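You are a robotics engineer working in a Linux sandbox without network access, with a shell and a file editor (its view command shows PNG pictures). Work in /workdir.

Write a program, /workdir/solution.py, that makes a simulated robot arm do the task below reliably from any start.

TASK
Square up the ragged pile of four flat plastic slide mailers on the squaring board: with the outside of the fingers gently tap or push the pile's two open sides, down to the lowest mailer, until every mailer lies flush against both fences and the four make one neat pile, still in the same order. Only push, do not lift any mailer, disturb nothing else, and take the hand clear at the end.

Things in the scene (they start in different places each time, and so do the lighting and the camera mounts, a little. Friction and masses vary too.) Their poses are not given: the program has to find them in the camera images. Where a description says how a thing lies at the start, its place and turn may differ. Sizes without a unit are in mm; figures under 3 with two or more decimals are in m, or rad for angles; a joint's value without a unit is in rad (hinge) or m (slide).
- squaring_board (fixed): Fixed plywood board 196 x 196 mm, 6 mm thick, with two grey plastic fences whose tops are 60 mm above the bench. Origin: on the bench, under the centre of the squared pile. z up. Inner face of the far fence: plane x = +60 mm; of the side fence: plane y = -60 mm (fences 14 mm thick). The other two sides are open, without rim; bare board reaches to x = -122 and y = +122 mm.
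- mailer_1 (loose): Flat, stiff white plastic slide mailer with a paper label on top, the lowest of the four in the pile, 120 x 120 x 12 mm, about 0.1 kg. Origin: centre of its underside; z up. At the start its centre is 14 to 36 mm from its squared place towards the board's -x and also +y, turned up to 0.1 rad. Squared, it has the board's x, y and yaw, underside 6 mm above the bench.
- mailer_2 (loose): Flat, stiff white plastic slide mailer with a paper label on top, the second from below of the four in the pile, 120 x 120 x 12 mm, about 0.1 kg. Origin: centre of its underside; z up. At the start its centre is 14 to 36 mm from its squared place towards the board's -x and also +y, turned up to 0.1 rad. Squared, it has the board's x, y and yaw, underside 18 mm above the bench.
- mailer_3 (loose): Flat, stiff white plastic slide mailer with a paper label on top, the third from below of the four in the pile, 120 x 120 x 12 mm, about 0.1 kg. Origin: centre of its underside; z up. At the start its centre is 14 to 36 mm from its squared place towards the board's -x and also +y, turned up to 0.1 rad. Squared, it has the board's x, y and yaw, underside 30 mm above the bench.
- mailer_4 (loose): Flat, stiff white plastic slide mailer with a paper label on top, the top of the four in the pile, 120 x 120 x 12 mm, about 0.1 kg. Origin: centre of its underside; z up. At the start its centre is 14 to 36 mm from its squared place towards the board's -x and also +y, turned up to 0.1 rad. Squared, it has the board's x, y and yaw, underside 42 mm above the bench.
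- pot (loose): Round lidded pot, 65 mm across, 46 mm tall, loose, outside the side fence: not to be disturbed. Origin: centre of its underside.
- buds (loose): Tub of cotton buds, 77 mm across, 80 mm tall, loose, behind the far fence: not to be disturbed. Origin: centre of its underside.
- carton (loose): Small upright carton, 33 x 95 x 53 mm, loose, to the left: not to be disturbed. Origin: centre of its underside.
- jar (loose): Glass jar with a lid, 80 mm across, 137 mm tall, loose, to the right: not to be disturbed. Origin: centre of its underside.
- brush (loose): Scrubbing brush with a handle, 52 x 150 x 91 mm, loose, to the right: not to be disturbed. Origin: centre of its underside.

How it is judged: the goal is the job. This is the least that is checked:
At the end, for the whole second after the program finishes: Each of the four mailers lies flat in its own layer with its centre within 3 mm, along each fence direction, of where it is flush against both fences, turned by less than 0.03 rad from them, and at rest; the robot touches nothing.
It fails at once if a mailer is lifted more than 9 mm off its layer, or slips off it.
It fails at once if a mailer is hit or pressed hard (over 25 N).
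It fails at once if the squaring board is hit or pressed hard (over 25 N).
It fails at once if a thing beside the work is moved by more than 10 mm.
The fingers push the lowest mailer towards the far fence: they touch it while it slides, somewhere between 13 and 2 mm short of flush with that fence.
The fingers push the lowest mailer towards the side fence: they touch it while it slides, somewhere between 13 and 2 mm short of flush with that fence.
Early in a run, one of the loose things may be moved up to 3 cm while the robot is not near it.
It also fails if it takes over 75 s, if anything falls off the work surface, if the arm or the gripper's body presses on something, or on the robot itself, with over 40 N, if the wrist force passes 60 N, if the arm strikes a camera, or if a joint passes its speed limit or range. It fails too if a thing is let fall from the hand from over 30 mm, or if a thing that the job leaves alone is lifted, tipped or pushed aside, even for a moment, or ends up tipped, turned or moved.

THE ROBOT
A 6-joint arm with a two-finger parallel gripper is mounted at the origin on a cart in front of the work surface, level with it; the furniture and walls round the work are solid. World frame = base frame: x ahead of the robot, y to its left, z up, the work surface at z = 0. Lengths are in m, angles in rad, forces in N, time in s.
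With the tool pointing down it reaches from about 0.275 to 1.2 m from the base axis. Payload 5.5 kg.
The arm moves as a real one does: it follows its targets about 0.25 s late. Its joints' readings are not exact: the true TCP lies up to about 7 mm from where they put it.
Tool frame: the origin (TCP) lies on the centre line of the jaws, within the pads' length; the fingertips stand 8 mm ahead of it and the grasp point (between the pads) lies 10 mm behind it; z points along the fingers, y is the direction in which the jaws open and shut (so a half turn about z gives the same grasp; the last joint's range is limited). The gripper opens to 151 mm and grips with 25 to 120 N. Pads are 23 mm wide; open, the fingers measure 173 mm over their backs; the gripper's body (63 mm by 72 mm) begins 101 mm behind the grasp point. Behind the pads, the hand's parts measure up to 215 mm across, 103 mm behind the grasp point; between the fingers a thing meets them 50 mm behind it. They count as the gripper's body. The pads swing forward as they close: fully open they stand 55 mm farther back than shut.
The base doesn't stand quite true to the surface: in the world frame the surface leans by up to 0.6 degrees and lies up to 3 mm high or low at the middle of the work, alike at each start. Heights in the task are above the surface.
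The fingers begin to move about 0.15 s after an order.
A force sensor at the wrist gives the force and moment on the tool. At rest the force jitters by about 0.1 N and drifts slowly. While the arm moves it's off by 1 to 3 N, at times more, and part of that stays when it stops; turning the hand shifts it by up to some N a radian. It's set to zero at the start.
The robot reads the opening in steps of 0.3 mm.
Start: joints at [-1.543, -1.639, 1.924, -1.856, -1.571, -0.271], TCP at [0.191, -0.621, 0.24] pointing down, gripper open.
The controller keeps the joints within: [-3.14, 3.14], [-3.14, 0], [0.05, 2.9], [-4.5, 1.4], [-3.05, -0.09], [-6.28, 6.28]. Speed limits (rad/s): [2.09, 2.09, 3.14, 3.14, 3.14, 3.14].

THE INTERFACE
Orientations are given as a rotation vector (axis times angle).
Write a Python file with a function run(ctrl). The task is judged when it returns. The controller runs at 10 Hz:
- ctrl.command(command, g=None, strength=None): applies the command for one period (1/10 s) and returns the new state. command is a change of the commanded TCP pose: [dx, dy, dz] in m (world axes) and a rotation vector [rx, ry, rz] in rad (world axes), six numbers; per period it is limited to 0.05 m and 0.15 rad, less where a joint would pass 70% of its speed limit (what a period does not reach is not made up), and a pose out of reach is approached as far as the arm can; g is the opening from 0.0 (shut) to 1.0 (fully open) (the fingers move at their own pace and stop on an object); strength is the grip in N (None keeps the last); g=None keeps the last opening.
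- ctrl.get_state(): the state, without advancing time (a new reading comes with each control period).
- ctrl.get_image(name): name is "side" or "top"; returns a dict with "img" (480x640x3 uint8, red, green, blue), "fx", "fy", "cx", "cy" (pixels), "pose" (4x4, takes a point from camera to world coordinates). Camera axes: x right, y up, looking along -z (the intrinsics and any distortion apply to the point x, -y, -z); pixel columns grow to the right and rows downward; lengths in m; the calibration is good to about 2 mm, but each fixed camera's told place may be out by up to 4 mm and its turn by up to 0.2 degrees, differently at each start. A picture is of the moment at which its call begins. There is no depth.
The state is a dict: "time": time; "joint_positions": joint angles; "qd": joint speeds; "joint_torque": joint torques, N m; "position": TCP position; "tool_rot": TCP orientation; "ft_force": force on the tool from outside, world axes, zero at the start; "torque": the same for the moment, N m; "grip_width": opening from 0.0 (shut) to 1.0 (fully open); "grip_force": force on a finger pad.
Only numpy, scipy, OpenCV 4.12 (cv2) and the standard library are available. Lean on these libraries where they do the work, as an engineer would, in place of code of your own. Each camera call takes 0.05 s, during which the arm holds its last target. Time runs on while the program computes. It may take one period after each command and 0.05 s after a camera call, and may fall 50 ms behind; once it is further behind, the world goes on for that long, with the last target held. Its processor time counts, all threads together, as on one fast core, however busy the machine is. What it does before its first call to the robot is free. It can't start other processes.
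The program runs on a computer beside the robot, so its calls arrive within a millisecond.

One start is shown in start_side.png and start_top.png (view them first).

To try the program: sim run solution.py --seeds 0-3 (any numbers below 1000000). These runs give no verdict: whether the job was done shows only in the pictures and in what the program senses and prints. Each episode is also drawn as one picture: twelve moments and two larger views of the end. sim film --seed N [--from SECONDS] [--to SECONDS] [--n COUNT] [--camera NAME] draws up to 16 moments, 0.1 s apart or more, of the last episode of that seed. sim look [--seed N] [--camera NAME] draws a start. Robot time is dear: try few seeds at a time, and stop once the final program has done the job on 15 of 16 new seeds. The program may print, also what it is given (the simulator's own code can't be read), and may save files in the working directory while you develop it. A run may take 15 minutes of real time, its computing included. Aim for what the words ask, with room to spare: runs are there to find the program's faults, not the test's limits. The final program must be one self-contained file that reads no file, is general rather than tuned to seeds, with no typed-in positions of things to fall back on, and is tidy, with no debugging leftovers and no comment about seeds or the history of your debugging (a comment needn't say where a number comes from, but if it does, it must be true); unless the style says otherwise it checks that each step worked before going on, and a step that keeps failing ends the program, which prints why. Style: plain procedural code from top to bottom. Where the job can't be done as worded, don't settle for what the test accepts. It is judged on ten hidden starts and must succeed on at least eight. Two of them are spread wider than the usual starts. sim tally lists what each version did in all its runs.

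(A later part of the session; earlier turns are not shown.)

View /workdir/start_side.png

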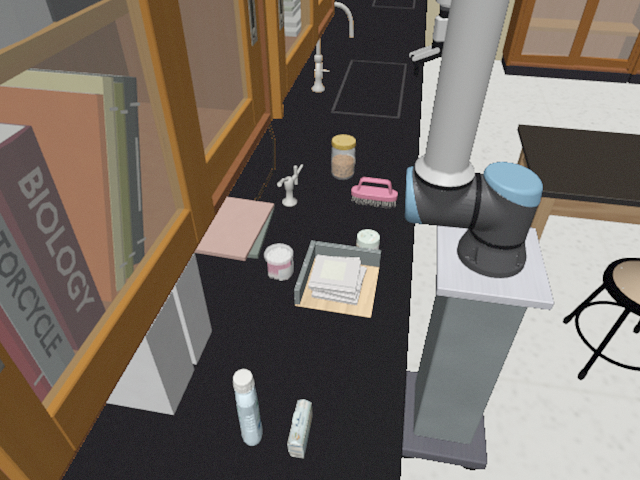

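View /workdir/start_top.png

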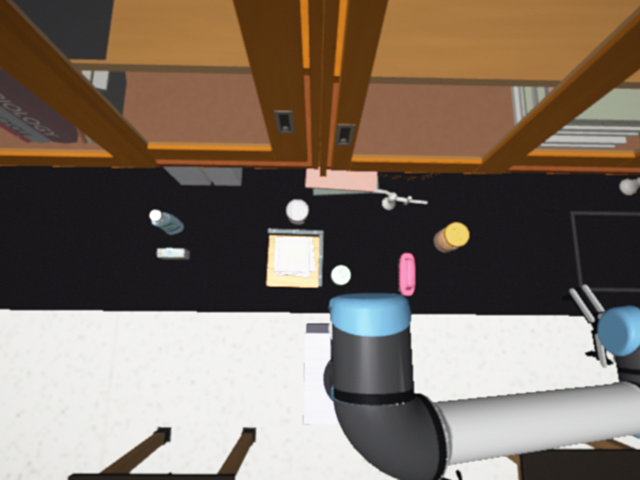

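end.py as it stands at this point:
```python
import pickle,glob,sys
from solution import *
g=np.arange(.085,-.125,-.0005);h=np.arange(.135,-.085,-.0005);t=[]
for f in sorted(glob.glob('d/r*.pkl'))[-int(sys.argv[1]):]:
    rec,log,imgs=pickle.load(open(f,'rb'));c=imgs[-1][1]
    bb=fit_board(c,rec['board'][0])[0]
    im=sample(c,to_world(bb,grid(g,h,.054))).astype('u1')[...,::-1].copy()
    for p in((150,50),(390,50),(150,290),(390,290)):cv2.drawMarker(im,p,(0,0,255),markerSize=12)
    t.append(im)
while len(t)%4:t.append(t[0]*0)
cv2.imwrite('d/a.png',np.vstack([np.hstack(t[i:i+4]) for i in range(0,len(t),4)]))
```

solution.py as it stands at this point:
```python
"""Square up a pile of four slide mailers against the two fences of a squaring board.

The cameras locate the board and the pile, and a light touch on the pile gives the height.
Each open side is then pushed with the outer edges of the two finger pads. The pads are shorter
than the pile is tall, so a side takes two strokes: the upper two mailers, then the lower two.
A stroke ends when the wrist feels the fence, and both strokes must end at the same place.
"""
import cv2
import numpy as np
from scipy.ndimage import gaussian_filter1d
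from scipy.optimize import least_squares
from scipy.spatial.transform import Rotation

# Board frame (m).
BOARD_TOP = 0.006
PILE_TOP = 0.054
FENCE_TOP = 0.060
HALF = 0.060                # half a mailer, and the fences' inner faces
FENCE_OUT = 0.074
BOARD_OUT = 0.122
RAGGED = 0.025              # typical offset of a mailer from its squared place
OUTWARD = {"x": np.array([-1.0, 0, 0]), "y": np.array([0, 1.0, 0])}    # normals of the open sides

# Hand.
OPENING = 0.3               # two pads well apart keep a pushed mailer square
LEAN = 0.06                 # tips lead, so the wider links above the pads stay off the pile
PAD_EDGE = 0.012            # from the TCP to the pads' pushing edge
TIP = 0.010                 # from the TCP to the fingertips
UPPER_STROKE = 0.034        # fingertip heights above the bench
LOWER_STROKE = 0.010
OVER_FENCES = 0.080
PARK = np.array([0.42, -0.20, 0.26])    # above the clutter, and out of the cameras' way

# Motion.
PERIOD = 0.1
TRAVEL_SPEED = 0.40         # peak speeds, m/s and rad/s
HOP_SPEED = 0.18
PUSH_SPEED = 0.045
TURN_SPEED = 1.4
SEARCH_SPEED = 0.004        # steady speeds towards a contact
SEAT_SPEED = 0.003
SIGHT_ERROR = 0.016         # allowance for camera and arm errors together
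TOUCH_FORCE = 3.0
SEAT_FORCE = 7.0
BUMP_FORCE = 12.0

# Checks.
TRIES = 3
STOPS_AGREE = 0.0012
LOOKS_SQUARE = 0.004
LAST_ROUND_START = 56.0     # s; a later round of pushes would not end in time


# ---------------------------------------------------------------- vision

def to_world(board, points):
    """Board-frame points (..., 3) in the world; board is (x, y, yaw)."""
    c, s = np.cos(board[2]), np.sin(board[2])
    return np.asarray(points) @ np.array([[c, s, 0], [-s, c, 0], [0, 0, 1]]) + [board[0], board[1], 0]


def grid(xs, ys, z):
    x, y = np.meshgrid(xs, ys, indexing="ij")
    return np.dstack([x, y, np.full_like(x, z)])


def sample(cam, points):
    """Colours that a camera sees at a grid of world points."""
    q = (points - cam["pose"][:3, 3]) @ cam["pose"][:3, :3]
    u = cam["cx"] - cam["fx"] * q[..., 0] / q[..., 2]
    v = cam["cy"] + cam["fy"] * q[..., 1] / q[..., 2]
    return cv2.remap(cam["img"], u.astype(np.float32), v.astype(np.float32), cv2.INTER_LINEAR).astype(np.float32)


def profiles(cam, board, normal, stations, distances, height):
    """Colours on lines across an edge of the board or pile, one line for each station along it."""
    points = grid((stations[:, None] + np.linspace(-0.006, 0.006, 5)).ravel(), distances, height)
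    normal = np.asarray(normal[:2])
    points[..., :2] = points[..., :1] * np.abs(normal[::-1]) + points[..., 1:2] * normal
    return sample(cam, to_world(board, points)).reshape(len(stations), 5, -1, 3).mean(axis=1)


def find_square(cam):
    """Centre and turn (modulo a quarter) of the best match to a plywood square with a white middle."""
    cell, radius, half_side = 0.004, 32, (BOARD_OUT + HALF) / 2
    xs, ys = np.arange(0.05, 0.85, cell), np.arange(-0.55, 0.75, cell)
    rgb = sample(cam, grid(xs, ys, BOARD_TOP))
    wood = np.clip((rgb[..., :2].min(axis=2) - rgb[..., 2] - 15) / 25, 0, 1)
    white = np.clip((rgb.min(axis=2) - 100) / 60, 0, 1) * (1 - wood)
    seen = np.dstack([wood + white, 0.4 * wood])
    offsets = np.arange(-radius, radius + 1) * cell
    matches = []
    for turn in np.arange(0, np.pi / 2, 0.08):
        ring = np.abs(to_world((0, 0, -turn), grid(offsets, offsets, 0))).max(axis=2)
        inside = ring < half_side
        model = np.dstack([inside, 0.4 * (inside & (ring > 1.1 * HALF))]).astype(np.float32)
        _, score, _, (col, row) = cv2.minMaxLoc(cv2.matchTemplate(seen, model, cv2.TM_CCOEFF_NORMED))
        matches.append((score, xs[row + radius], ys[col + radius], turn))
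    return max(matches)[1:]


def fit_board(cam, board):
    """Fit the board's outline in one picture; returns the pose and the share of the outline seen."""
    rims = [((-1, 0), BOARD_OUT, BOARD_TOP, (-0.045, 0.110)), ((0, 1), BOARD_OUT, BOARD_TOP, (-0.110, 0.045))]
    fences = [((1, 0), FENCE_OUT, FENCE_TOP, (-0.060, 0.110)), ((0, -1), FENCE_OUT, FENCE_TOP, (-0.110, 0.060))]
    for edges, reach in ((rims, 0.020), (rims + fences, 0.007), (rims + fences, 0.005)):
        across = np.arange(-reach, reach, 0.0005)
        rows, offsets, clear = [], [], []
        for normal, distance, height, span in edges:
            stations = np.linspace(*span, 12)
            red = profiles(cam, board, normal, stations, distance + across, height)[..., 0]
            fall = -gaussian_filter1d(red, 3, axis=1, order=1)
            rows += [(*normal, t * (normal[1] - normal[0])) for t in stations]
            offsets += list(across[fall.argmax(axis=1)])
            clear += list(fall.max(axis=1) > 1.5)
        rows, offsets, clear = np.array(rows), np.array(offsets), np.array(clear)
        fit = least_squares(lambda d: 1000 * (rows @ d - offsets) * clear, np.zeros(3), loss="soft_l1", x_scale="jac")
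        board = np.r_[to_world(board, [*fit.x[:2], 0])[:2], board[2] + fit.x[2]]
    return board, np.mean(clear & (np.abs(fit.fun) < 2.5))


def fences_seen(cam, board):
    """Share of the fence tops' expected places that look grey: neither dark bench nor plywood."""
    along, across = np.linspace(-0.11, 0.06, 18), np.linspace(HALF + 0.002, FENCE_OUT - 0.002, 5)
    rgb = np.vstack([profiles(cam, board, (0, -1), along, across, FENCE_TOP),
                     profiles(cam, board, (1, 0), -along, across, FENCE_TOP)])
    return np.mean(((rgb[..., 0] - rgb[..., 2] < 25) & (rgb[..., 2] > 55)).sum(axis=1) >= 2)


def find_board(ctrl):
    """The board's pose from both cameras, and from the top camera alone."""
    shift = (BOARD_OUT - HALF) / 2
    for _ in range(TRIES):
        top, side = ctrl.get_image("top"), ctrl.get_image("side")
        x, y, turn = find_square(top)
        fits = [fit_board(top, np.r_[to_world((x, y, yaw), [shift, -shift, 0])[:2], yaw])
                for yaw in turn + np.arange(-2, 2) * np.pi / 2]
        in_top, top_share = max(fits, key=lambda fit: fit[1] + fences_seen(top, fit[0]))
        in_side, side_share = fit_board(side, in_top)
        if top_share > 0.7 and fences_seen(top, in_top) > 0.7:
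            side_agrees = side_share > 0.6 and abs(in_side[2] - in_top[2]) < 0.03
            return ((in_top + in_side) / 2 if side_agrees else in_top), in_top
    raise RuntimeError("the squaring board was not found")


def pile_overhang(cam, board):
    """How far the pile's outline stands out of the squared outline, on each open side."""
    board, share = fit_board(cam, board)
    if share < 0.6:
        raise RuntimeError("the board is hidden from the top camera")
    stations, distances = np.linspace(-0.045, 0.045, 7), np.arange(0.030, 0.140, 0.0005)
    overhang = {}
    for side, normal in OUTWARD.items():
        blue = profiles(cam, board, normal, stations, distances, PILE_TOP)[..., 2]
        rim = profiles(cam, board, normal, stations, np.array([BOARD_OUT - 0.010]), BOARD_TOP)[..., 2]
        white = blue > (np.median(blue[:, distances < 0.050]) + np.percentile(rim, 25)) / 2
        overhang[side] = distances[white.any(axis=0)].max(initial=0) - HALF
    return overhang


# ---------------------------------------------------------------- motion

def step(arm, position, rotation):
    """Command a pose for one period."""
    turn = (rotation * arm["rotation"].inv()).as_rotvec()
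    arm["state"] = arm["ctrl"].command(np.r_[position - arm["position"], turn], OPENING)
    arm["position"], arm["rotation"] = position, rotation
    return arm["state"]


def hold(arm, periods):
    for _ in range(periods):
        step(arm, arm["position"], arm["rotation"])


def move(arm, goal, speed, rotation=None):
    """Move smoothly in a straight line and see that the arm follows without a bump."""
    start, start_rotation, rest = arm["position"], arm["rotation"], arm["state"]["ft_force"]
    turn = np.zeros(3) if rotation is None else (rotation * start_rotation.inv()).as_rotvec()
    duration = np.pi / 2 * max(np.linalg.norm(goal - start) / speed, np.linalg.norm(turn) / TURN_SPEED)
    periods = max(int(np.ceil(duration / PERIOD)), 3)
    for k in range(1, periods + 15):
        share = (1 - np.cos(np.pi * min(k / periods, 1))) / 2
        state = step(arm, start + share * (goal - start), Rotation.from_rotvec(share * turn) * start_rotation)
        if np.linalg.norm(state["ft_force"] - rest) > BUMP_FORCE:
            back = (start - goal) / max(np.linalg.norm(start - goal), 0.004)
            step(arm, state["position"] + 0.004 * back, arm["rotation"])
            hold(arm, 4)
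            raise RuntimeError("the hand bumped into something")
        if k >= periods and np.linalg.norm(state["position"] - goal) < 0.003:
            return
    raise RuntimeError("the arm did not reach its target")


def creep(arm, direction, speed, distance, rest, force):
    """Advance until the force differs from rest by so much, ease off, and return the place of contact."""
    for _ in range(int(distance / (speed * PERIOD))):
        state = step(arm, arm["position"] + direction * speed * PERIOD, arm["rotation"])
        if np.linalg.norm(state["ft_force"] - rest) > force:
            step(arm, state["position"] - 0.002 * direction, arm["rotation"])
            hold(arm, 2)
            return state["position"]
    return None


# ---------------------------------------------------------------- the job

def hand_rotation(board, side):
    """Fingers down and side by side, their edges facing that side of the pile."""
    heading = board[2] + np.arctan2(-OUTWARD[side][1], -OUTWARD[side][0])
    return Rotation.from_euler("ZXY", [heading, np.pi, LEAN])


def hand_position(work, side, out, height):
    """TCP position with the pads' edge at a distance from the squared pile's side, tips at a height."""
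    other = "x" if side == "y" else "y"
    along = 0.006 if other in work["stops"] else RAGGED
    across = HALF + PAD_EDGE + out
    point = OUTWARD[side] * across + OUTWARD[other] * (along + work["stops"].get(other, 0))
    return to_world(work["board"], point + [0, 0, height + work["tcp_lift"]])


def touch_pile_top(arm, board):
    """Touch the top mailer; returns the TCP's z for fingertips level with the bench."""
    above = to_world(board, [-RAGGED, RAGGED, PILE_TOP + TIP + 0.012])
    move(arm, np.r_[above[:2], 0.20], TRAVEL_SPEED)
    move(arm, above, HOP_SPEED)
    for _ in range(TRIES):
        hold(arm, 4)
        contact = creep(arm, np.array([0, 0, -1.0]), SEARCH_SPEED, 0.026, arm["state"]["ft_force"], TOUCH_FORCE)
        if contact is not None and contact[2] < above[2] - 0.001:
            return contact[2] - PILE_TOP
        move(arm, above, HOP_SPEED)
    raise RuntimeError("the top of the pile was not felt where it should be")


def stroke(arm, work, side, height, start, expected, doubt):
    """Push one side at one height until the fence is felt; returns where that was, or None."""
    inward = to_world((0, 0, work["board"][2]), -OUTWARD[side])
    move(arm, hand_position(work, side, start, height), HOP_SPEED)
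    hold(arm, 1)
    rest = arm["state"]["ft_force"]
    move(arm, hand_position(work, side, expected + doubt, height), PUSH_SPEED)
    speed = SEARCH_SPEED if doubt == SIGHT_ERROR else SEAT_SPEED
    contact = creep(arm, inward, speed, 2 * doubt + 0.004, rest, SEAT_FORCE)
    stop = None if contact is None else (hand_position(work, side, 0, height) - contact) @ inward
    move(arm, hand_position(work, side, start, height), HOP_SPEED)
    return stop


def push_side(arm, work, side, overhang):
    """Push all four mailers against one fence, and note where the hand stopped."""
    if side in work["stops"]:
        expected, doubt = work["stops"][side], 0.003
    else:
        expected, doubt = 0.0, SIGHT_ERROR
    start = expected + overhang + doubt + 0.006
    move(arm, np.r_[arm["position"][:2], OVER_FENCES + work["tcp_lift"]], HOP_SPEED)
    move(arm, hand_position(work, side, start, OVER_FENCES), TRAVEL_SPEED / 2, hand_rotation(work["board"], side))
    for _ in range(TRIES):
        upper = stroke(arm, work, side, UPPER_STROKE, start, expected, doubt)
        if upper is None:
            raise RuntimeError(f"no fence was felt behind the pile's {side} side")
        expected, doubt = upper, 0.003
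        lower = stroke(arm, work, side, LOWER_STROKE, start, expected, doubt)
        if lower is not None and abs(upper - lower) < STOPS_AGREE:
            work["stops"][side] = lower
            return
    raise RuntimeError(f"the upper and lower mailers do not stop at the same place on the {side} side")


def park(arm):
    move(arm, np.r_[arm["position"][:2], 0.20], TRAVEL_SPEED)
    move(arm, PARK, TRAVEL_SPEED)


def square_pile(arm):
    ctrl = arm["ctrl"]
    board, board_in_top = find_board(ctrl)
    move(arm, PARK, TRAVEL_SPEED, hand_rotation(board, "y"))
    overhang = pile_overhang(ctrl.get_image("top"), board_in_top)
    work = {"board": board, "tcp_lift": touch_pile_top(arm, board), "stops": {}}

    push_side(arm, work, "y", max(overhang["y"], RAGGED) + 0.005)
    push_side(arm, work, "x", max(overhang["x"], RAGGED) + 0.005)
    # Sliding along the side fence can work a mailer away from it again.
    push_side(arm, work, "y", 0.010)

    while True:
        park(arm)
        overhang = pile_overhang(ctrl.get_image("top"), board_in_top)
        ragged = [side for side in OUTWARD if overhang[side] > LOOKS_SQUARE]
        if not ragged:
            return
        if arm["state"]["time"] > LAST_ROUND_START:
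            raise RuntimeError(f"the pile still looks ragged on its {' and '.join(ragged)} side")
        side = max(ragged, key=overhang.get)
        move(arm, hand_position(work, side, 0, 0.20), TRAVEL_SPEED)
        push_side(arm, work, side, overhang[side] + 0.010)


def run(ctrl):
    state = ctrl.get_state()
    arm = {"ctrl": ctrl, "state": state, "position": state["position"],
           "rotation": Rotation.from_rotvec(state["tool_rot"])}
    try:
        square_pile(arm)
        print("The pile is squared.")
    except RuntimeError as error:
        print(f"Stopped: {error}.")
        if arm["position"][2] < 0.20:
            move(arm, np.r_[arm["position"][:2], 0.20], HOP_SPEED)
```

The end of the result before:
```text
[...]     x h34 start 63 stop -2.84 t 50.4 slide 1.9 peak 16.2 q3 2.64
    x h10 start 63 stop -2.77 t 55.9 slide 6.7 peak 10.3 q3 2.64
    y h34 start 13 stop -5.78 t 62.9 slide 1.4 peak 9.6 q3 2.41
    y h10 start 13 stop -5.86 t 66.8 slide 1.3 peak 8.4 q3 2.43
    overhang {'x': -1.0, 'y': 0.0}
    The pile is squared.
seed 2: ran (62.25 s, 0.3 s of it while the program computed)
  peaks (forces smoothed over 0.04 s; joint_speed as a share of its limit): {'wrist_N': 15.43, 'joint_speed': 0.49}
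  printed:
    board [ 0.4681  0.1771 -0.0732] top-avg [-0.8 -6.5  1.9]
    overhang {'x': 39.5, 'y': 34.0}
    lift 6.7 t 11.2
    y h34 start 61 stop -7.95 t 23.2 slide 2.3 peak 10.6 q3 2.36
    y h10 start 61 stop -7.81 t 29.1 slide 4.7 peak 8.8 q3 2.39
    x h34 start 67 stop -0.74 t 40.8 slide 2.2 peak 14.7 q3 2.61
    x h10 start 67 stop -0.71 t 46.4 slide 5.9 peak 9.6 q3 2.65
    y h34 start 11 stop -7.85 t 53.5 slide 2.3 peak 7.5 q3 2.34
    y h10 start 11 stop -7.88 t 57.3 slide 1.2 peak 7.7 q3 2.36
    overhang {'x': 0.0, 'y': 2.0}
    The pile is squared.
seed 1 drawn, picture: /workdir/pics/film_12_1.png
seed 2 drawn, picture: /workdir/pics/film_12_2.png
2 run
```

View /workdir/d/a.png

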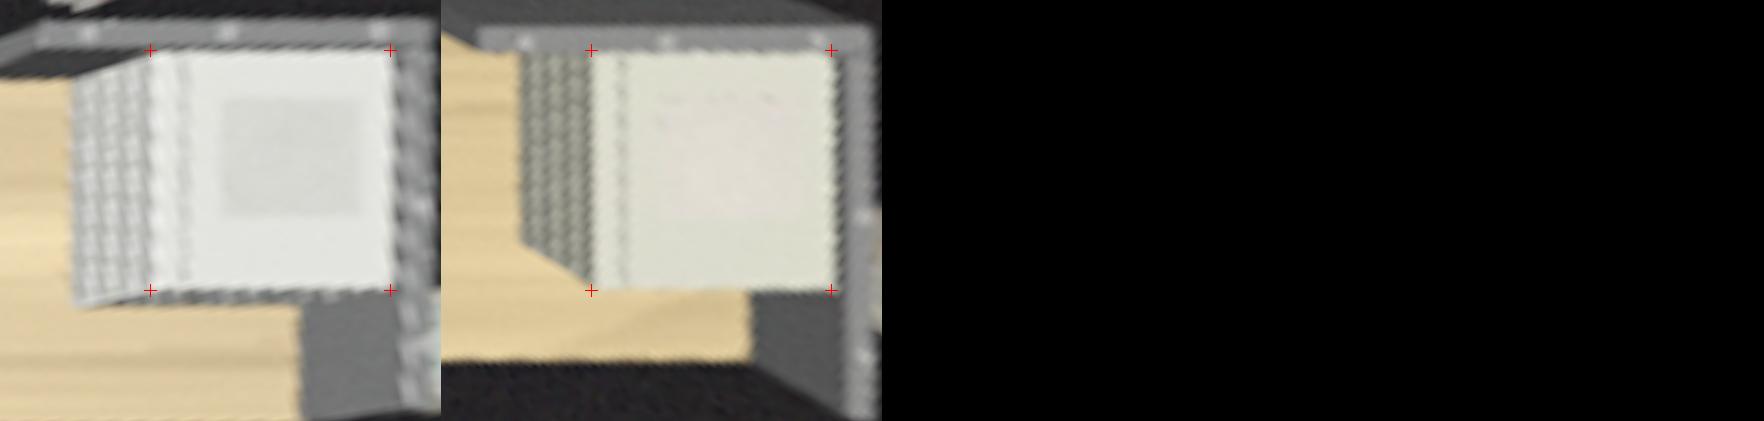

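```bash
cd /workdir; cat > tr.py <<'E'
import pickle,glob,sys
from solution import *
np.set_printoptions(linewidth=200,suppress=True)
for f in sorted(glob.glob('d/r*.pkl'))[-int(sys.argv[1]):]:
    rec,log,imgs=pickle.load(open(f,'rb'));b=rec['board'][0];print(f,b)
    for side,h,r,k,e in rec['strokes'][:4]:
        print(side,h,r)
        n=to_world((0,0,b[2]),OUTWARD[side]);l=np.cross([0,0,1],n)
        o=np.array([(s['position']-[b[0],b[1],0])@n-.072 for p,s in log[k:e]])*1000
        F=np.array([s['ft_force'] for p,s in log[k:e]]);F=F-F[5]
        sl=slice(0,None,2) if h<.02 else slice(-24,-5)
        print(' o',o[sl].round(1).tolist());print(' n',(F@n)[sl].round(1).tolist());print(' l',(F@l)[sl].round(1).tolist());print(' z',F[sl,2].round(1).tolist())
E
python3 tr.py 2
```

```text
d/r1799218387008418.pkl [ 0.46809596  0.17713465 -0.07320336]
y 0.034 -0.007951642072166653
 o [-4.5, -4.9, -5.3, -5.7, -6.1, -6.5, -6.9, -7.3, -7.6, -7.8, -8.0, -8.0, -7.6, -7.1, -6.4, -4.4, 1.2, 11.1, 24.0]
 n [1.4, 1.9, 1.5, 1.7, 1.7, 1.5, 1.6, 1.4, 3.2, 6.1, 9.6, 10.5, 2.9, -0.5, -0.4, -1.6, -1.3, -1.4, -1.0]
 l [-1.0, -1.0, -0.8, -0.7, -0.8, -0.8, -1.1, -0.8, -1.2, -1.8, -1.6, -1.6, -1.1, -0.5, -0.7, -0.1, -0.8, -0.1, 0.5]
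 z [0.4, 0.6, 0.4, 0.4, 0.5, 0.4, 0.5, 0.7, 0.2, -0.3, -0.6, -0.6, 0.2, 0.8, 0.7, 0.7, 0.4, 1.3, 0.9]
y 0.01 -0.007805204234441056
 o [60.5, 61.0, 60.9, 60.9, 60.8, 59.7, 56.8, 51.9, 45.5, 37.9, 29.6, 21.3, 13.4, 6.5, 1.0, -2.4, -4.1, -5.0, -5.7, -6.3, -6.9, -7.4, -7.8, -7.5, -6.2, 1.3, 24.1, 47.9, 57.7]
 n [0.5, -0.0, -0.4, -0.0, 0.2, -0.1, 0.1, 0.4, 1.0, 0.6, 0.4, 2.1, 2.5, 2.5, 3.8, 4.5, 4.0, 3.8, 4.0, 3.8, 4.8, 5.3, 8.4, 1.5, -0.4, -0.5, 0.1, 0.8, 0.3]
 l [0.0, -0.9, -0.2, -0.2, -0.4, -0.4, -0.5, -0.1, -0.5, -0.7, -0.2, 0.7, 0.2, -0.7, 0.4, 1.1, 1.0, 1.1, 1.3, 0.9, 1.0, -0.7, -1.8, -1.2, -0.2, -1.0, -0.7, -0.9, -0.4]
 z [-0.1, 0.3, 0.1, -0.6, 0.0, -0.4, -0.4, -1.1, -0.8, -1.6, -1.0, 0.1, -0.6, -0.5, -0.6, -0.3, -0.3, 0.1, -0.1, -0.2, 0.1, -1.8, -2.9, -1.4, -0.5, -0.4, -1.4, -0.1, -0.5]
x 0.034 -0.0007406171466871972
 o [3.0, 2.6, 2.2, 1.8, 1.4, 1.0, 0.6, 0.2, -0.2, -0.6, -0.7, -0.8, -0.5, 0.2, 0.9, 2.8, 8.2, 18.1, 30.8]
 n [1.3, 1.4, 1.4, 1.6, 1.4, 1.2, 1.4, 1.3, 1.6, 3.1, 7.9, 10.7, 0.6, -0.2, -0.3, -0.4, -0.1, -1.3, -1.2]
 l [-0.1, -0.4, -0.5, -0.5, -0.5, -0.4, -0.4, -0.7, -0.5, -0.4, -0.4, -0.2, -0.4, -0.2, -0.4, -0.5, 0.4, 0.7, -0.9]
 z [1.9, 1.9, 1.9, 1.9, 1.9, 2.1, 2.1, 1.9, 2.0, 3.3, 8.5, 11.7, 1.0, 0.2, -0.1, 0.5, 0.5, 0.0, 0.1]
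x 0.01 -0.0007138666566243152
 o [66.0, 66.1, 66.5, 66.5, 66.4, 65.2, 62.0, 57.0, 50.3, 42.4, 33.8, 25.4, 17.8, 11.3, 6.5, 3.7, 2.5, 1.7, 1.1, 0.5, -0.1, -0.7, -0.4, 0.9, 8.2, 30.8, 53.9, 63.4]
 n [-0.4, 0.1, -0.2, -0.4, -0.4, 0.1, 0.4, -0.0, -0.7, 0.4, -0.6, 0.3, 4.0, 3.6, 4.0, 3.3, 3.5, 3.8, 3.9, 3.9, 4.4, 5.6, -0.1, -0.1, -1.5, 0.6, 0.6, -0.3]
 l [-0.1, 0.2, 0.3, 0.3, 0.3, 0.2, -0.2, 0.4, 0.5, 1.1, 0.7, 0.5, 0.5, 0.3, 0.0, 0.2, 0.4, 0.3, 0.3, 0.1, 0.2, 0.1, -0.1, 0.3, 0.5, 1.2, -0.1, 0.5]
 z [0.4, 0.3, -0.0, -0.0, 0.1, 0.2, 0.3, 1.2, 0.2, 0.1, 0.2, 1.0, 4.6, 4.7, 5.0, 4.5, 4.6, 4.6, 4.7, 4.6, 4.8, 6.2, 0.4, -0.1, 0.5, 0.3, 1.1, -0.3]
d/r1799218398820637.pkl [0.46555246 0.21908475 0.65475491]
y 0.034 -0.005822702007156645
 o [-2.2, -2.6, -3.0, -3.3, -3.7, -4.1, -4.5, -4.9, -5.3, -5.6, -5.8, -5.8, -5.5, -4.9, -4.2, -2.3, 3.0, 12.7, 25.2]
 n [1.0, 0.8, 1.0, 1.1, 1.2, 1.1, 1.2, 1.0, 1.2, 3.6, 7.1, 8.5, 0.9, -0.3, -0.3, -0.8, -1.0, -1.4, -1.6]
 l [-0.1, 0.2, 0.2, 0.4, 0.5, 0.1, 0.1, 0.1, 0.2, -0.7, -0.8, -0.5, -0.7, -0.6, -0.0, -0.0, -1.1, -1.1, -0.2]
 z [2.1, 2.1, 2.7, 2.6, 2.3, 2.6, 2.5, 2.5, 2.6, 3.5, 4.8, 6.0, 1.9, 1.6, 1.4, 0.9, 0.7, 1.6, 1.2]
y 0.01 -0.00580718847640165
 o [60.0, 60.3, 60.5, 60.5, 60.4, 59.2, 56.1, 51.1, 44.4, 36.7, 28.3, 20.0, 12.5, 6.1, 1.5, -1.2, -2.5, -3.2, -3.8, -4.4, -5.0, -5.6, -5.9, -4.9, -2.3, 12.7, 38.0, 54.2, 59.1]
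 n [0.3, -0.5, 0.1, 0.6, 0.3, 0.5, 0.8, 0.4, 0.5, -0.2, -0.1, 0.1, 2.7, 3.6, 6.2, 5.7, 5.7, 5.7, 5.5, 5.3, 5.5, 5.3, 8.4, 0.3, -0.4, -0.1, 1.4, -0.2, 0.0]
 l [-0.3, -0.1, 0.7, 0.2, -0.2, -0.6, 0.3, 0.2, 0.5, -0.5, -0.0, -0.2, -0.7, 0.1, 0.8, 0.6, 0.9, 0.8, 0.8, 1.1, 1.0, 1.0, 0.9, 0.4, 0.4, 0.2, -0.3, 0.3, 0.5]
 z [0.8, 0.1, -0.1, -0.0, 0.1, 0.2, 0.5, -0.3, -0.1, -0.4, -1.0, 0.6, 0.4, 1.6, 3.6, 3.6, 3.4, 3.5, 3.3, 3.9, 3.6, 3.7, 5.2, -0.2, -0.1, 0.2, -0.2, 0.0, -0.0]
x 0.034 -0.002773796188658426
 o [1.4, 1.0, 0.6, 0.2, -0.2, -0.6, -1.0, -1.4, -1.8, -2.2, -2.6, -2.8, -2.9, -2.5, -1.8, -1.2, 0.7, 6.1, 15.7]
 n [0.0, 0.2, -0.1, -0.2, -0.1, -0.1, -0.0, 0.1, 0.1, 0.0, 1.0, 6.0, 8.8, -0.5, -1.3, -1.6, -1.9, -1.7, -1.6]
 l [-0.3, -0.2, -0.1, 0.1, -0.1, -0.3, -0.0, -0.3, -0.5, -0.4, -0.8, -1.4, -2.0, -0.0, 0.5, -0.3, -0.5, 1.0, 0.4]
 z [1.8, 2.0, 1.9, 2.0, 1.9, 2.3, 2.4, 2.0, 2.1, 2.3, 2.9, 7.6, 11.0, 1.8, 1.0, 1.0, 0.9, 0.9, -0.8]
x 0.01 0.0010056225375467158
 o [61.5, 62.1, 62.5, 62.5, 62.4, 61.1, 57.8, 52.5, 45.5, 37.3, 28.7, 20.5, 12.9, 7.0, 3.0, 1.0, 1.1, 2.6, 9.4, 30.1, 51.2, 59.7]
 n [0.3, 0.2, -0.4, 0.1, 0.7, 0.5, 1.0, 0.9, 0.4, 0.4, 0.5, 4.8, 5.0, 4.7, 4.7, 5.3, 0.3, 0.3, 0.6, -0.6, 1.3, 0.6]
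 l [-0.3, -0.7, -0.7, -0.6, -0.8, -1.1, -0.0, -0.5, -0.2, -0.2, -1.2, -0.7, -0.6, -1.4, -1.5, -1.0, -0.1, -0.3, -1.3, -0.5, -0.6, 0.3]
 z [0.4, 0.9, 0.2, 0.4, 1.0, 0.1, 0.5, 0.3, 0.5, -0.1, 0.5, 2.3, 3.5, 4.0, 4.0, 5.2, 0.0, 0.3, -0.0, 0.5, -0.4, -0.0]
```

```bash
cd /workdir; python3 - <<'E'
s=open('solution.py').read()
def rep(a,b):
    global s
    assert s.count(a)==1,a
    s=s.replace(a,b)
rep("TIP = 0.010 ","TIP = 0.008 ")
rep("OVER_FENCES = 0.080\n","CLIMB = 0.01                # slope of a stroke, so that the pads do not bear down on a leaning bench\nOVER_FENCES = 0.075\n")
rep("SIGHT_ERROR = 0.016         # allowance for camera and arm errors together\nTOUCH_FORCE = 3.0\nSEAT_FORCE = 7.0\n",
"SIGHT_ERROR = 0.012         # allowance for camera and arm errors together\nTOUCH_ERROR = 0.0025        # allowance once the fence has been felt\nTOUCH_FORCE = 3.0\nSEAT_FORCES = (5.0, 6.5, 8.0)   # rise above the sliding force; firmer on each new try\n")
rep("LAST_ROUND_START = 56.0     # s; a later round of pushes would not end in time","LAST_SIDE_START = 57.0      # s; begun any later, the work would not end in time\nLAST_STROKE_START = 64.0")
rep("HOP_SPEED = 0.18","HOP_SPEED = 0.20")
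a=s.index("def creep");b=s.index("# ---------------------------------------------------------------- the job")
s=s[:a]+'''def creep(arm, direction, speed, distance, force):
    """Advance until the force has changed by so much, ease off, and return the place of contact."""
    before = arm["state"]["ft_force"]
    for _ in range(int(distance / (speed * PERIOD))):
        state = step(arm, arm["position"] + direction * speed * PERIOD, arm["rotation"])
        if np.linalg.norm(state["ft_force"] - before) > force:
            step(arm, state["position"] - 0.002 * direction, arm["rotation"])
            hold(arm, 2)
            return state["position"]
    return None


'''+s[b:]
rep("[0, 0, height + work[\"tcp_lift\"]]","[0, 0, height + work[\"tcp_lift\"] - CLIMB * out]")
rep("PILE_TOP + TIP + 0.012","PILE_TOP + TIP + 0.011")
rep('0.026, arm["state"]["ft_force"], TOUCH_FORCE','0.024, TOUCH_FORCE')
a=s.index("def stroke");b=s.index("def park")
s=s[:a]+'''def stroke(arm, work, side, height, start, slow_from, speed, force):
    """Push one side at one height until the fence is felt, draw back, and return where it stopped.

    start, slow_from and the result are distances out from where the cameras put the squared side.
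    """
    if arm["state"]["time"] > LAST_STROKE_START:
        raise RuntimeError("time ran out")
    flush = hand_position(work, side, 0, height)
    inward = flush - hand_position(work, side, 1, height)
    move(arm, hand_position(work, side, start, height), HOP_SPEED)
    move(arm, hand_position(work, side, slow_from, height), PUSH_SPEED)
    contact = creep(arm, inward, speed, slow_from + SIGHT_ERROR + 0.006, force)
    move(arm, hand_position(work, side, start, height), HOP_SPEED)
    if contact is None:
        raise RuntimeError(f"no fence was felt when pushing the {side} side")
    return (flush - contact) @ inward


def push_side(arm, work, side, overhang):
    """Push all four mailers against one fence, and note where the hand stopped."""
    if side in work["stops"]:
        slow_from, speed = work["stops"][side] + TOUCH_ERROR, SEAT_SPEED
    else:
        slow_from, speed = SIGHT_ERROR, SEARCH_SPEED
    start = slow_from + overhang + 0.012
    move(arm, np.r_[arm["position"][:2], OVER_FENCES + work["tcp_lift"]], HOP_SPEED)
    move(arm, hand_position(work, side, start, OVER_FENCES), HOP_SPEED, hand_rotation(work["board"], side))
    upper = stroke(arm, work, side, UPPER_STROKE, start, slow_from, speed, SEAT_FORCES[0])
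    lower = stroke(arm, work, side, LOWER_STROKE, start, upper + TOUCH_ERROR, SEAT_SPEED, SEAT_FORCES[0])
    for force in SEAT_FORCES[1:]:
        if upper > lower + STOPS_AGREE:
            upper = stroke(arm, work, side, UPPER_STROKE, start, upper + TOUCH_ERROR, SEAT_SPEED, force)
        elif lower > upper + STOPS_AGREE:
            lower = stroke(arm, work, side, LOWER_STROKE, start, lower + TOUCH_ERROR, SEAT_SPEED, force)
    if abs(upper - lower) > STOPS_AGREE:
        raise RuntimeError(f"the upper and lower mailers do not stop at the same place on the {side} side")
    work["stops"][side] = lower


'''+s[b:]
rep('''    push_side(arm, work, "y", max(overhang["y"], RAGGED) + 0.005)
    push_side(arm, work, "x", max(overhang["x"], RAGGED) + 0.005)
''','''    for side in ("y", "x"):
        push_side(arm, work, side, max(overhang[side], RAGGED))
''')
rep('''    push_side(arm, work, "y", 0.010)''','''    if arm["state"]["time"] < LAST_SIDE_START:
        push_side(arm, work, "y", 0.004)''')
rep("LAST_ROUND_START","LAST_SIDE_START")
rep("overhang[side] + 0.010)","overhang[side])")
open('solution.py','w').write(s)
w=open('wrap.txt').read().replace("start,expected,doubt","start,*a");open('wrap.txt','w').write(w)
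E
cat solution.py wrap.txt > dev.py; sim run dev.py --seeds 3-6; python3 end.py 4
```

View /workdir/d/a.png

```text
seed 3: ran (55.03 s, 0.17 s of it while the program computed)
  peaks (forces smoothed over 0.04 s; joint_speed as a share of its limit): {'wrist_N': 10.76, 'joint_speed': 0.6}
  printed:
    board [0.4565 0.0411 0.3435] top-avg [ 0.1 -1.5  1.9]
    overhang {'x': 38.5, 'y': 36.5}
    lift 7.3 t 9.4
    y h34 start 61 stop -0.58 t 18.5 slide 2.3 peak 9.9 q3 2.53
    y h10 start 61 stop -0.68 t 23.8 slide 3.8 peak 8.5 q3 2.56
    x h34 start 63 stop -3.47 t 34.9 slide 1.6 peak 10.9 q3 2.67
    x h10 start 63 stop -3.6 t 40.4 slide 4.0 peak 11.5 q3 2.71
    y h34 start 18 stop -0.44 t 47.0 slide 2.4 peak 7.5 q3 2.49
    y h10 start 18 stop -0.68 t 50.7 slide 1.4 peak 10.0 q3 2.52
    overhang {'x': 1.0, 'y': 2.5}
    The pile is squared.
seed 4: ran (56.88 s, 0.23 s of it while the program computed)
  peaks (forces smoothed over 0.04 s; joint_speed as a share of its limit): {'wrist_N': 12.28, 'joint_speed': 0.46}
  printed:
    board [ 0.3857  0.2546 -0.0829] top-avg [-2.3 -0.3 -2.5]
    overhang {'x': 28.5, 'y': 36.0}
    lift 6.4 t 10.6
    y h34 start 60 stop -1.42 t 19.9 slide 1.6 peak 7.5 q3 2.39
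    y h10 start 60 stop -1.46 t 25.1 slide 4.2 peak 9.2 q3 2.41
    x h34 start 53 stop -4.64 t 36.3 slide 1.5 peak 11.3 q3 2.61
    x h10 start 53 stop -4.86 t 41.4 slide 4.4 peak 12.9 q3 2.64
    y h34 start 17 stop -1.43 t 48.2 slide 1.9 peak 5.6 q3 2.36
    y h10 start 17 stop -1.47 t 51.7 slide 2.3 peak 6.3 q3 2.38
    overhang {'x': 1.0, 'y': 1.5}
    The pile is squared.
seed 5: ran (58.8 s, 0.35 s of it while the program computed)
  peaks (forces smoothed over 0.04 s; joint_speed as a share of its limit): {'wrist_N': 15.39, 'joint_speed': 0.48}
  printed:
    board [0.3841 0.3269 0.0915] top-avg [-0.  -2.9 -1.6]
    overhang {'x': 44.0, 'y': 41.0}
    lift 6.1 t 10.9
    y h34 start 65 stop -1.0 t 20.3 slide 2.1 peak 6.0 q3 2.33
    y h10 start 65 stop -1.04 t 25.9 slide 4.1 peak 8.9 q3 2.35
    x h34 start 68 stop -3.43 t 37.2 slide 1.5 peak 9.7 q3 2.58
    x h10 start 68 stop -3.73 t 43.0 slide 4.6 peak 16.0 q3 2.61
    y h34 start 17 stop -1.02 t 49.8 slide 1.5 peak 5.8 q3 2.30
    y h10 start 17 stop -1.04 t 53.4 slide 1.8 peak 5.8 q3 2.32
    overhang {'x': 1.0, 'y': 2.0}
    The pile is squared.
seed 6: ran (57.97 s, 0.32 s of it while the program computed)
  peaks (forces smoothed over 0.04 s; joint_speed as a share of its limit): {'wrist_N': 14.11, 'joint_speed': 0.52}
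  printed:
    board [0.4123 0.2179 0.1679] top-avg [-0.7 -3.4  3.8]
    overhang {'x': 39.0, 'y': 40.5}
    lift 6.5 t 10.5
    y h34 start 65 stop -2.88 t 20.4 slide 2.4 peak 10.7 q3 2.43
    y h10 start 65 stop -2.72 t 25.8 slide 4.0 peak 8.9 q3 2.46
    x h34 start 63 stop -3.52 t 37.1 slide 1.8 peak 10.8 q3 2.66
    x h10 start 63 stop -3.69 t 42.6 slide 3.5 peak 14.2 q3 2.69
    y h34 start 16 stop -2.76 t 49.4 slide 1.9 peak 5.4 q3 2.40
    y h10 start 16 stop -2.8 t 52.9 slide 1.2 peak 6.4 q3 2.42
    overhang {'x': 0.5, 'y': 1.5}
    The pile is squared.
seed 3 drawn, picture: /workdir/pics/film_16_3.png
seed 4 drawn, picture: /workdir/pics/film_16_4.png
seed 5 drawn, picture: /workdir/pics/film_16_5.png
seed 6 drawn, picture: /workdir/pics/film_16_6.png
4 run
```

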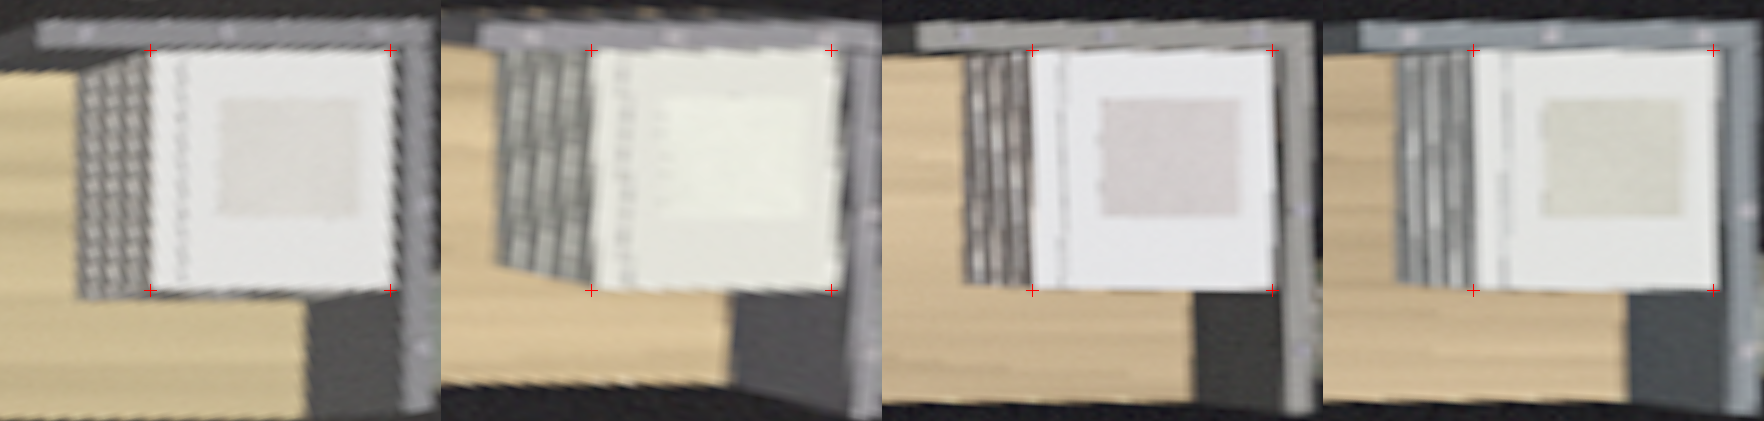

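```bash
cd /workdir; python3 tr.py 4 | grep -A4 -E ' 0.01 |pkl' | grep -v '^ l' | head -70
cat > st.py <<'E'
import pickle,glob,sys
from solution import *
g=np.arange(.085,-.145,-.0007);h=np.arange(.165,-.085,-.0007);t=[]
for f in sorted(glob.glob('d/r*.pkl'))[-int(sys.argv[1]):]:
    rec,log,imgs=pickle.load(open(f,'rb'));bb=fit_board(imgs[1][1],rec['board'][0])[0]
    cs=[imgs[1][1]]+[c for n,c in imgs if n=='stroke'][:4]
    t.append(np.hstack([sample(c,to_world(bb,grid(g,h,.018))).astype('u1')[...,::-1] for c in cs]))
cv2.imwrite('d/a.png',np.vstack(t))
E
python3 st.py 4
```

View /workdir/d/a.png

```text
d/r1799218596518034.pkl [ 0.38572797  0.2545886  -0.0828958 ]
y 0.034 -0.0014214112949730952
 o [2.6, 2.2, 1.8, 1.4, 1.0, 0.6, 0.2, -0.2, -0.6, -1.0, -1.3, -1.4, -1.5, -1.1, -0.5, 0.2, 2.6, 9.3, 20.6]
 n [0.6, 0.8, 1.0, 0.9, 1.0, 0.8, 0.4, 1.0, 0.9, 1.3, 2.7, 6.0, 7.0, 0.6, -0.4, -0.6, -0.7, -1.1, -0.5]
--
y 0.01 -0.0014601020521769672
 o [59.5, 60.0, 59.9, 59.9, 59.4, 57.1, 52.6, 46.2, 38.4, 29.9, 21.6, 14.0, 7.8, 3.7, 1.7, 0.8, 0.1, -0.5, -0.9, -1.3, -1.5, -0.6, 2.6, 20.6, 45.3, 56.3]
 n [0.1, 0.4, -0.4, -0.1, -0.2, 0.3, 0.2, 0.5, -0.1, 0.3, 3.6, 2.2, 1.8, 1.4, 2.0, 2.4, 2.2, 2.1, 3.7, 6.1, 8.4, -0.0, -1.0, 0.1, 0.5, -0.6]
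 z [0.2, 0.4, -0.5, 0.2, 0.3, 0.1, 0.1, 0.0, 0.3, -0.0, -0.2, -1.6, -1.4, -1.2, -1.7, -1.5, -1.1, -1.2, -1.9, -1.9, -2.1, 0.2, -0.3, -0.8, 0.0, -0.4]
--
x 0.01 -0.0048626279790118035
 o [52.0, 52.1, 52.5, 52.5, 51.9, 49.6, 45.0, 38.6, 30.9, 22.6, 14.7, 7.8, 2.5, -0.5, -1.8, -2.6, -3.3, -3.8, -4.4, -4.9, -4.5, -3.2, 5.3, 28.5, 45.7, 50.9]
 n [-0.1, -0.1, 0.1, -0.3, 0.0, -0.1, -0.0, 0.2, 0.5, 0.3, 2.0, 2.3, 3.4, 2.6, 2.9, 3.1, 2.5, 3.0, 3.0, 7.8, 0.8, -0.4, -0.8, 1.4, 0.2, -0.0]
 z [0.8, 1.3, 0.1, 0.2, -0.3, 0.2, 0.1, 0.1, -0.3, 1.1, 2.6, 1.6, 1.1, 1.1, 2.3, 2.3, 1.8, 1.8, 1.8, 6.8, 1.1, 0.2, 0.0, 0.5, 0.1, 0.3]
d/r1799218596563369.pkl [0.45649251 0.04113094 0.34351225]
y 0.034 -0.0005754340514513184
 o [3.5, 3.1, 2.7, 2.3, 1.9, 1.5, 1.1, 0.7, 0.3, -0.1, -0.4, -0.6, -0.6, -0.3, 0.3, 1.0, 3.5, 10.2, 21.5]
 n [1.3, 1.5, 1.4, 1.4, 1.7, 1.4, 1.5, 2.0, 1.6, 1.5, 3.8, 7.3, 9.2, 1.7, 0.3, -0.3, 0.3, -0.7, -1.2]
--
y 0.01 -0.0006765230201707011
 o [59.9, 60.3, 60.5, 60.5, 59.9, 57.6, 53.2, 46.8, 39.1, 30.7, 22.4, 14.9, 8.8, 4.7, 2.8, 1.9, 1.2, 0.6, -0.0, -0.5, -0.7, 0.2, 3.4, 21.4, 46.0, 56.9]
 n [0.4, 1.1, 0.1, 0.3, 0.2, 0.5, 0.8, 1.0, 0.5, 0.4, 2.7, 3.2, 3.2, 3.2, 4.2, 4.0, 3.9, 4.0, 4.0, 6.3, 8.6, 0.5, -0.0, -0.4, 1.0, 0.8]
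 z [0.2, 0.3, -0.1, 0.5, 0.4, 0.6, 0.5, -0.2, -0.1, 0.1, 1.3, 0.8, 0.2, 0.4, 1.3, 1.1, 1.1, 0.9, 1.0, 1.6, 2.8, 0.1, -0.2, 0.4, -0.0, 0.2]
--
x 0.01 -0.003599915111277922
 o [61.5, 62.1, 62.5, 62.5, 62.0, 59.9, 55.9, 50.0, 42.7, 34.5, 26.2, 18.2, 11.1, 5.4, 1.7, -0.2, -1.1, -1.7, -2.3, -2.9, -3.5, -3.7, -2.7, -0.1, 15.2, 40.6, 56.5]
 n [0.3, 0.3, -0.1, -0.5, -0.2, -0.0, 0.2, 0.4, 0.4, 0.9, 2.3, 2.2, 1.8, 2.1, 2.9, 2.7, 2.9, 2.6, 2.6, 2.8, 4.2, 9.0, -0.0, -0.6, 0.6, 0.3, 0.4]
 z [-0.2, -0.8, 0.0, 0.1, 0.0, -0.2, -0.0, 0.1, 0.1, 0.2, 1.2, 0.6, 0.1, -0.3, -0.8, -0.6, -0.6, -0.7, -0.7, -0.7, 0.5, 5.7, -0.3, 0.3, -1.8, -1.0, 0.1]
d/r1799218605625406.pkl [0.38410988 0.32691319 0.09154227]
y 0.034 -0.0009976600439521985
 o [2.6, 2.2, 1.8, 1.4, 1.0, 0.6, 0.2, -0.2, -0.5, -0.8, -1.0, -1.0, -0.7, -0.1, 0.6, 2.5, 7.8, 17.3, 29.7]
 n [0.6, 0.6, 0.3, 0.5, 0.5, 0.3, 0.6, 1.1, 0.9, 2.8, 5.8, 6.8, 0.8, -0.3, -0.6, -1.3, -0.9, 0.0, 0.3]
--
y 0.01 -0.0010374100239689916
 o [64.6, 65.1, 64.9, 65.0, 64.5, 62.4, 58.3, 52.4, 45.1, 37.0, 28.6, 20.5, 13.3, 7.6, 3.9, 2.1, 1.3, 0.6, -0.0, -0.5, -0.9, -1.1, -0.2, 2.5, 17.3, 42.4, 58.6, 63.5]
 n [0.4, -0.6, 0.3, 0.3, 0.2, 0.4, 0.3, 0.7, 0.3, 2.4, 1.9, 2.3, 2.1, 1.9, 1.9, 3.0, 3.3, 3.0, 2.9, 4.3, 6.5, 8.4, -0.1, 0.1, -0.6, 0.6, 0.9, 0.6]
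 z [0.1, -0.6, -0.3, 0.2, 0.4, -0.4, -0.1, -0.5, 0.1, -0.0, -0.8, -0.8, -1.7, -2.2, -1.7, -2.0, -2.1, -2.2, -1.9, -2.4, -2.7, -2.8, -0.6, -0.7, -0.3, -0.9, -0.4, -0.3]
--
x 0.01 -0.0037293602622708194
 o [67.5, 67.6, 68.0, 68.0, 67.5, 65.6, 61.8, 56.3, 49.4, 41.4, 33.0, 24.9, 17.1, 10.3, 5.0, 1.5, -0.1, -1.0, -1.7, -2.2, -2.9, -3.5, -3.7, -3.4, -2.2, 5.7, 29.8, 54.6, 64.7]
 n [0.4, -0.2, 0.2, -0.0, 0.1, -0.3, 0.7, 0.7, 0.4, 0.5, 0.2, 3.0, 3.6, 2.7, 2.0, 3.0, 2.8, 3.0, 3.0, 3.0, 2.9, 2.6, 9.6, 1.6, 0.0, -0.8, 0.7, 0.4, -0.3]
 z [0.8, 0.6, 0.4, 0.6, 0.3, 0.1, 0.1, -0.1, 0.0, 1.1, 0.3, 3.3, 1.7, 1.6, 0.5, 1.3, 1.7, 1.5, 1.7, 1.7, 1.8, 1.5, 8.8, 1.8, 0.7, -0.4, 0.3, 1.0, 0.3]
d/r1799218605768048.pkl [0.41228547 0.21790833 0.16787011]
y 0.034 -0.002881649915424121
 o [0.6, 0.2, -0.2, -0.6, -1.0, -1.4, -1.8, -2.2, -2.5, -2.7, -2.9, -2.9, -2.5, -2.0, -1.3, 0.7, 6.1, 15.8, 28.4]
 n [0.2, -0.2, 0.0, 0.3, 0.4, 0.2, 0.1, 0.1, 1.5, 4.7, 8.2, 9.2, 1.9, -0.7, -1.0, -1.9, -1.4, -2.3, -0.8]
--
y 0.01 -0.0027226961699548203
 o [64.0, 64.5, 64.5, 64.5, 64.0, 61.8, 57.7, 51.6, 44.2, 35.8, 27.2, 19.0, 11.7, 6.0, 2.1, 0.3, -0.6, -1.2, -1.8, -2.4, -2.7, -2.4, -1.1, 6.2, 28.5, 51.6, 61.3]
 n [0.3, 0.4, 0.3, -0.4, 0.2, 0.5, 0.7, 1.4, 0.5, 0.6, 1.0, 3.2, 2.6, 2.4, 1.9, 1.9, 2.1, 3.5, 3.3, 4.5, 7.6, 0.9, -0.6, -0.2, -0.1, 0.3, 0.3]
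 z [0.6, 0.7, 0.1, 0.0, -0.1, 0.2, 0.6, 0.5, -0.2, -0.1, 0.1, -1.0, -0.6, -1.4, -1.2, -1.3, -1.1, -0.7, -0.7, -1.1, -2.3, -1.1, 0.2, 0.6, 1.6, -0.8, -0.2]
--
x 0.01 -0.003689432985411311
 o [62.5, 62.5, 62.9, 63.0, 62.5, 60.4, 56.3, 50.3, 43.0, 34.7, 26.2, 18.0, 11.0, 5.4, 1.6, -0.3, -1.2, -1.8, -2.4, -3.0, -3.6, -3.8, -2.8, -0.2, 15.0, 40.6, 56.7, 61.5]
 n [-0.3, -0.5, -0.4, -0.4, -0.2, -0.2, -0.3, 0.2, 0.0, -0.3, -0.2, 0.9, 3.1, 2.8, 2.3, 2.8, 2.9, 2.5, 2.6, 2.4, 4.9, 10.2, 0.0, -1.7, -0.1, 1.0, 0.1, -0.6]
 z [0.3, 0.0, 0.1, -0.1, 0.3, -0.1, 0.6, 0.5, 0.5, 0.0, 0.4, 0.4, 1.7, 2.2, 1.5, 1.8, 1.7, 1.5, 1.1, 1.0, 3.3, 9.9, 0.0, -0.1, 0.2, -0.1, 0.1, -0.1]
```

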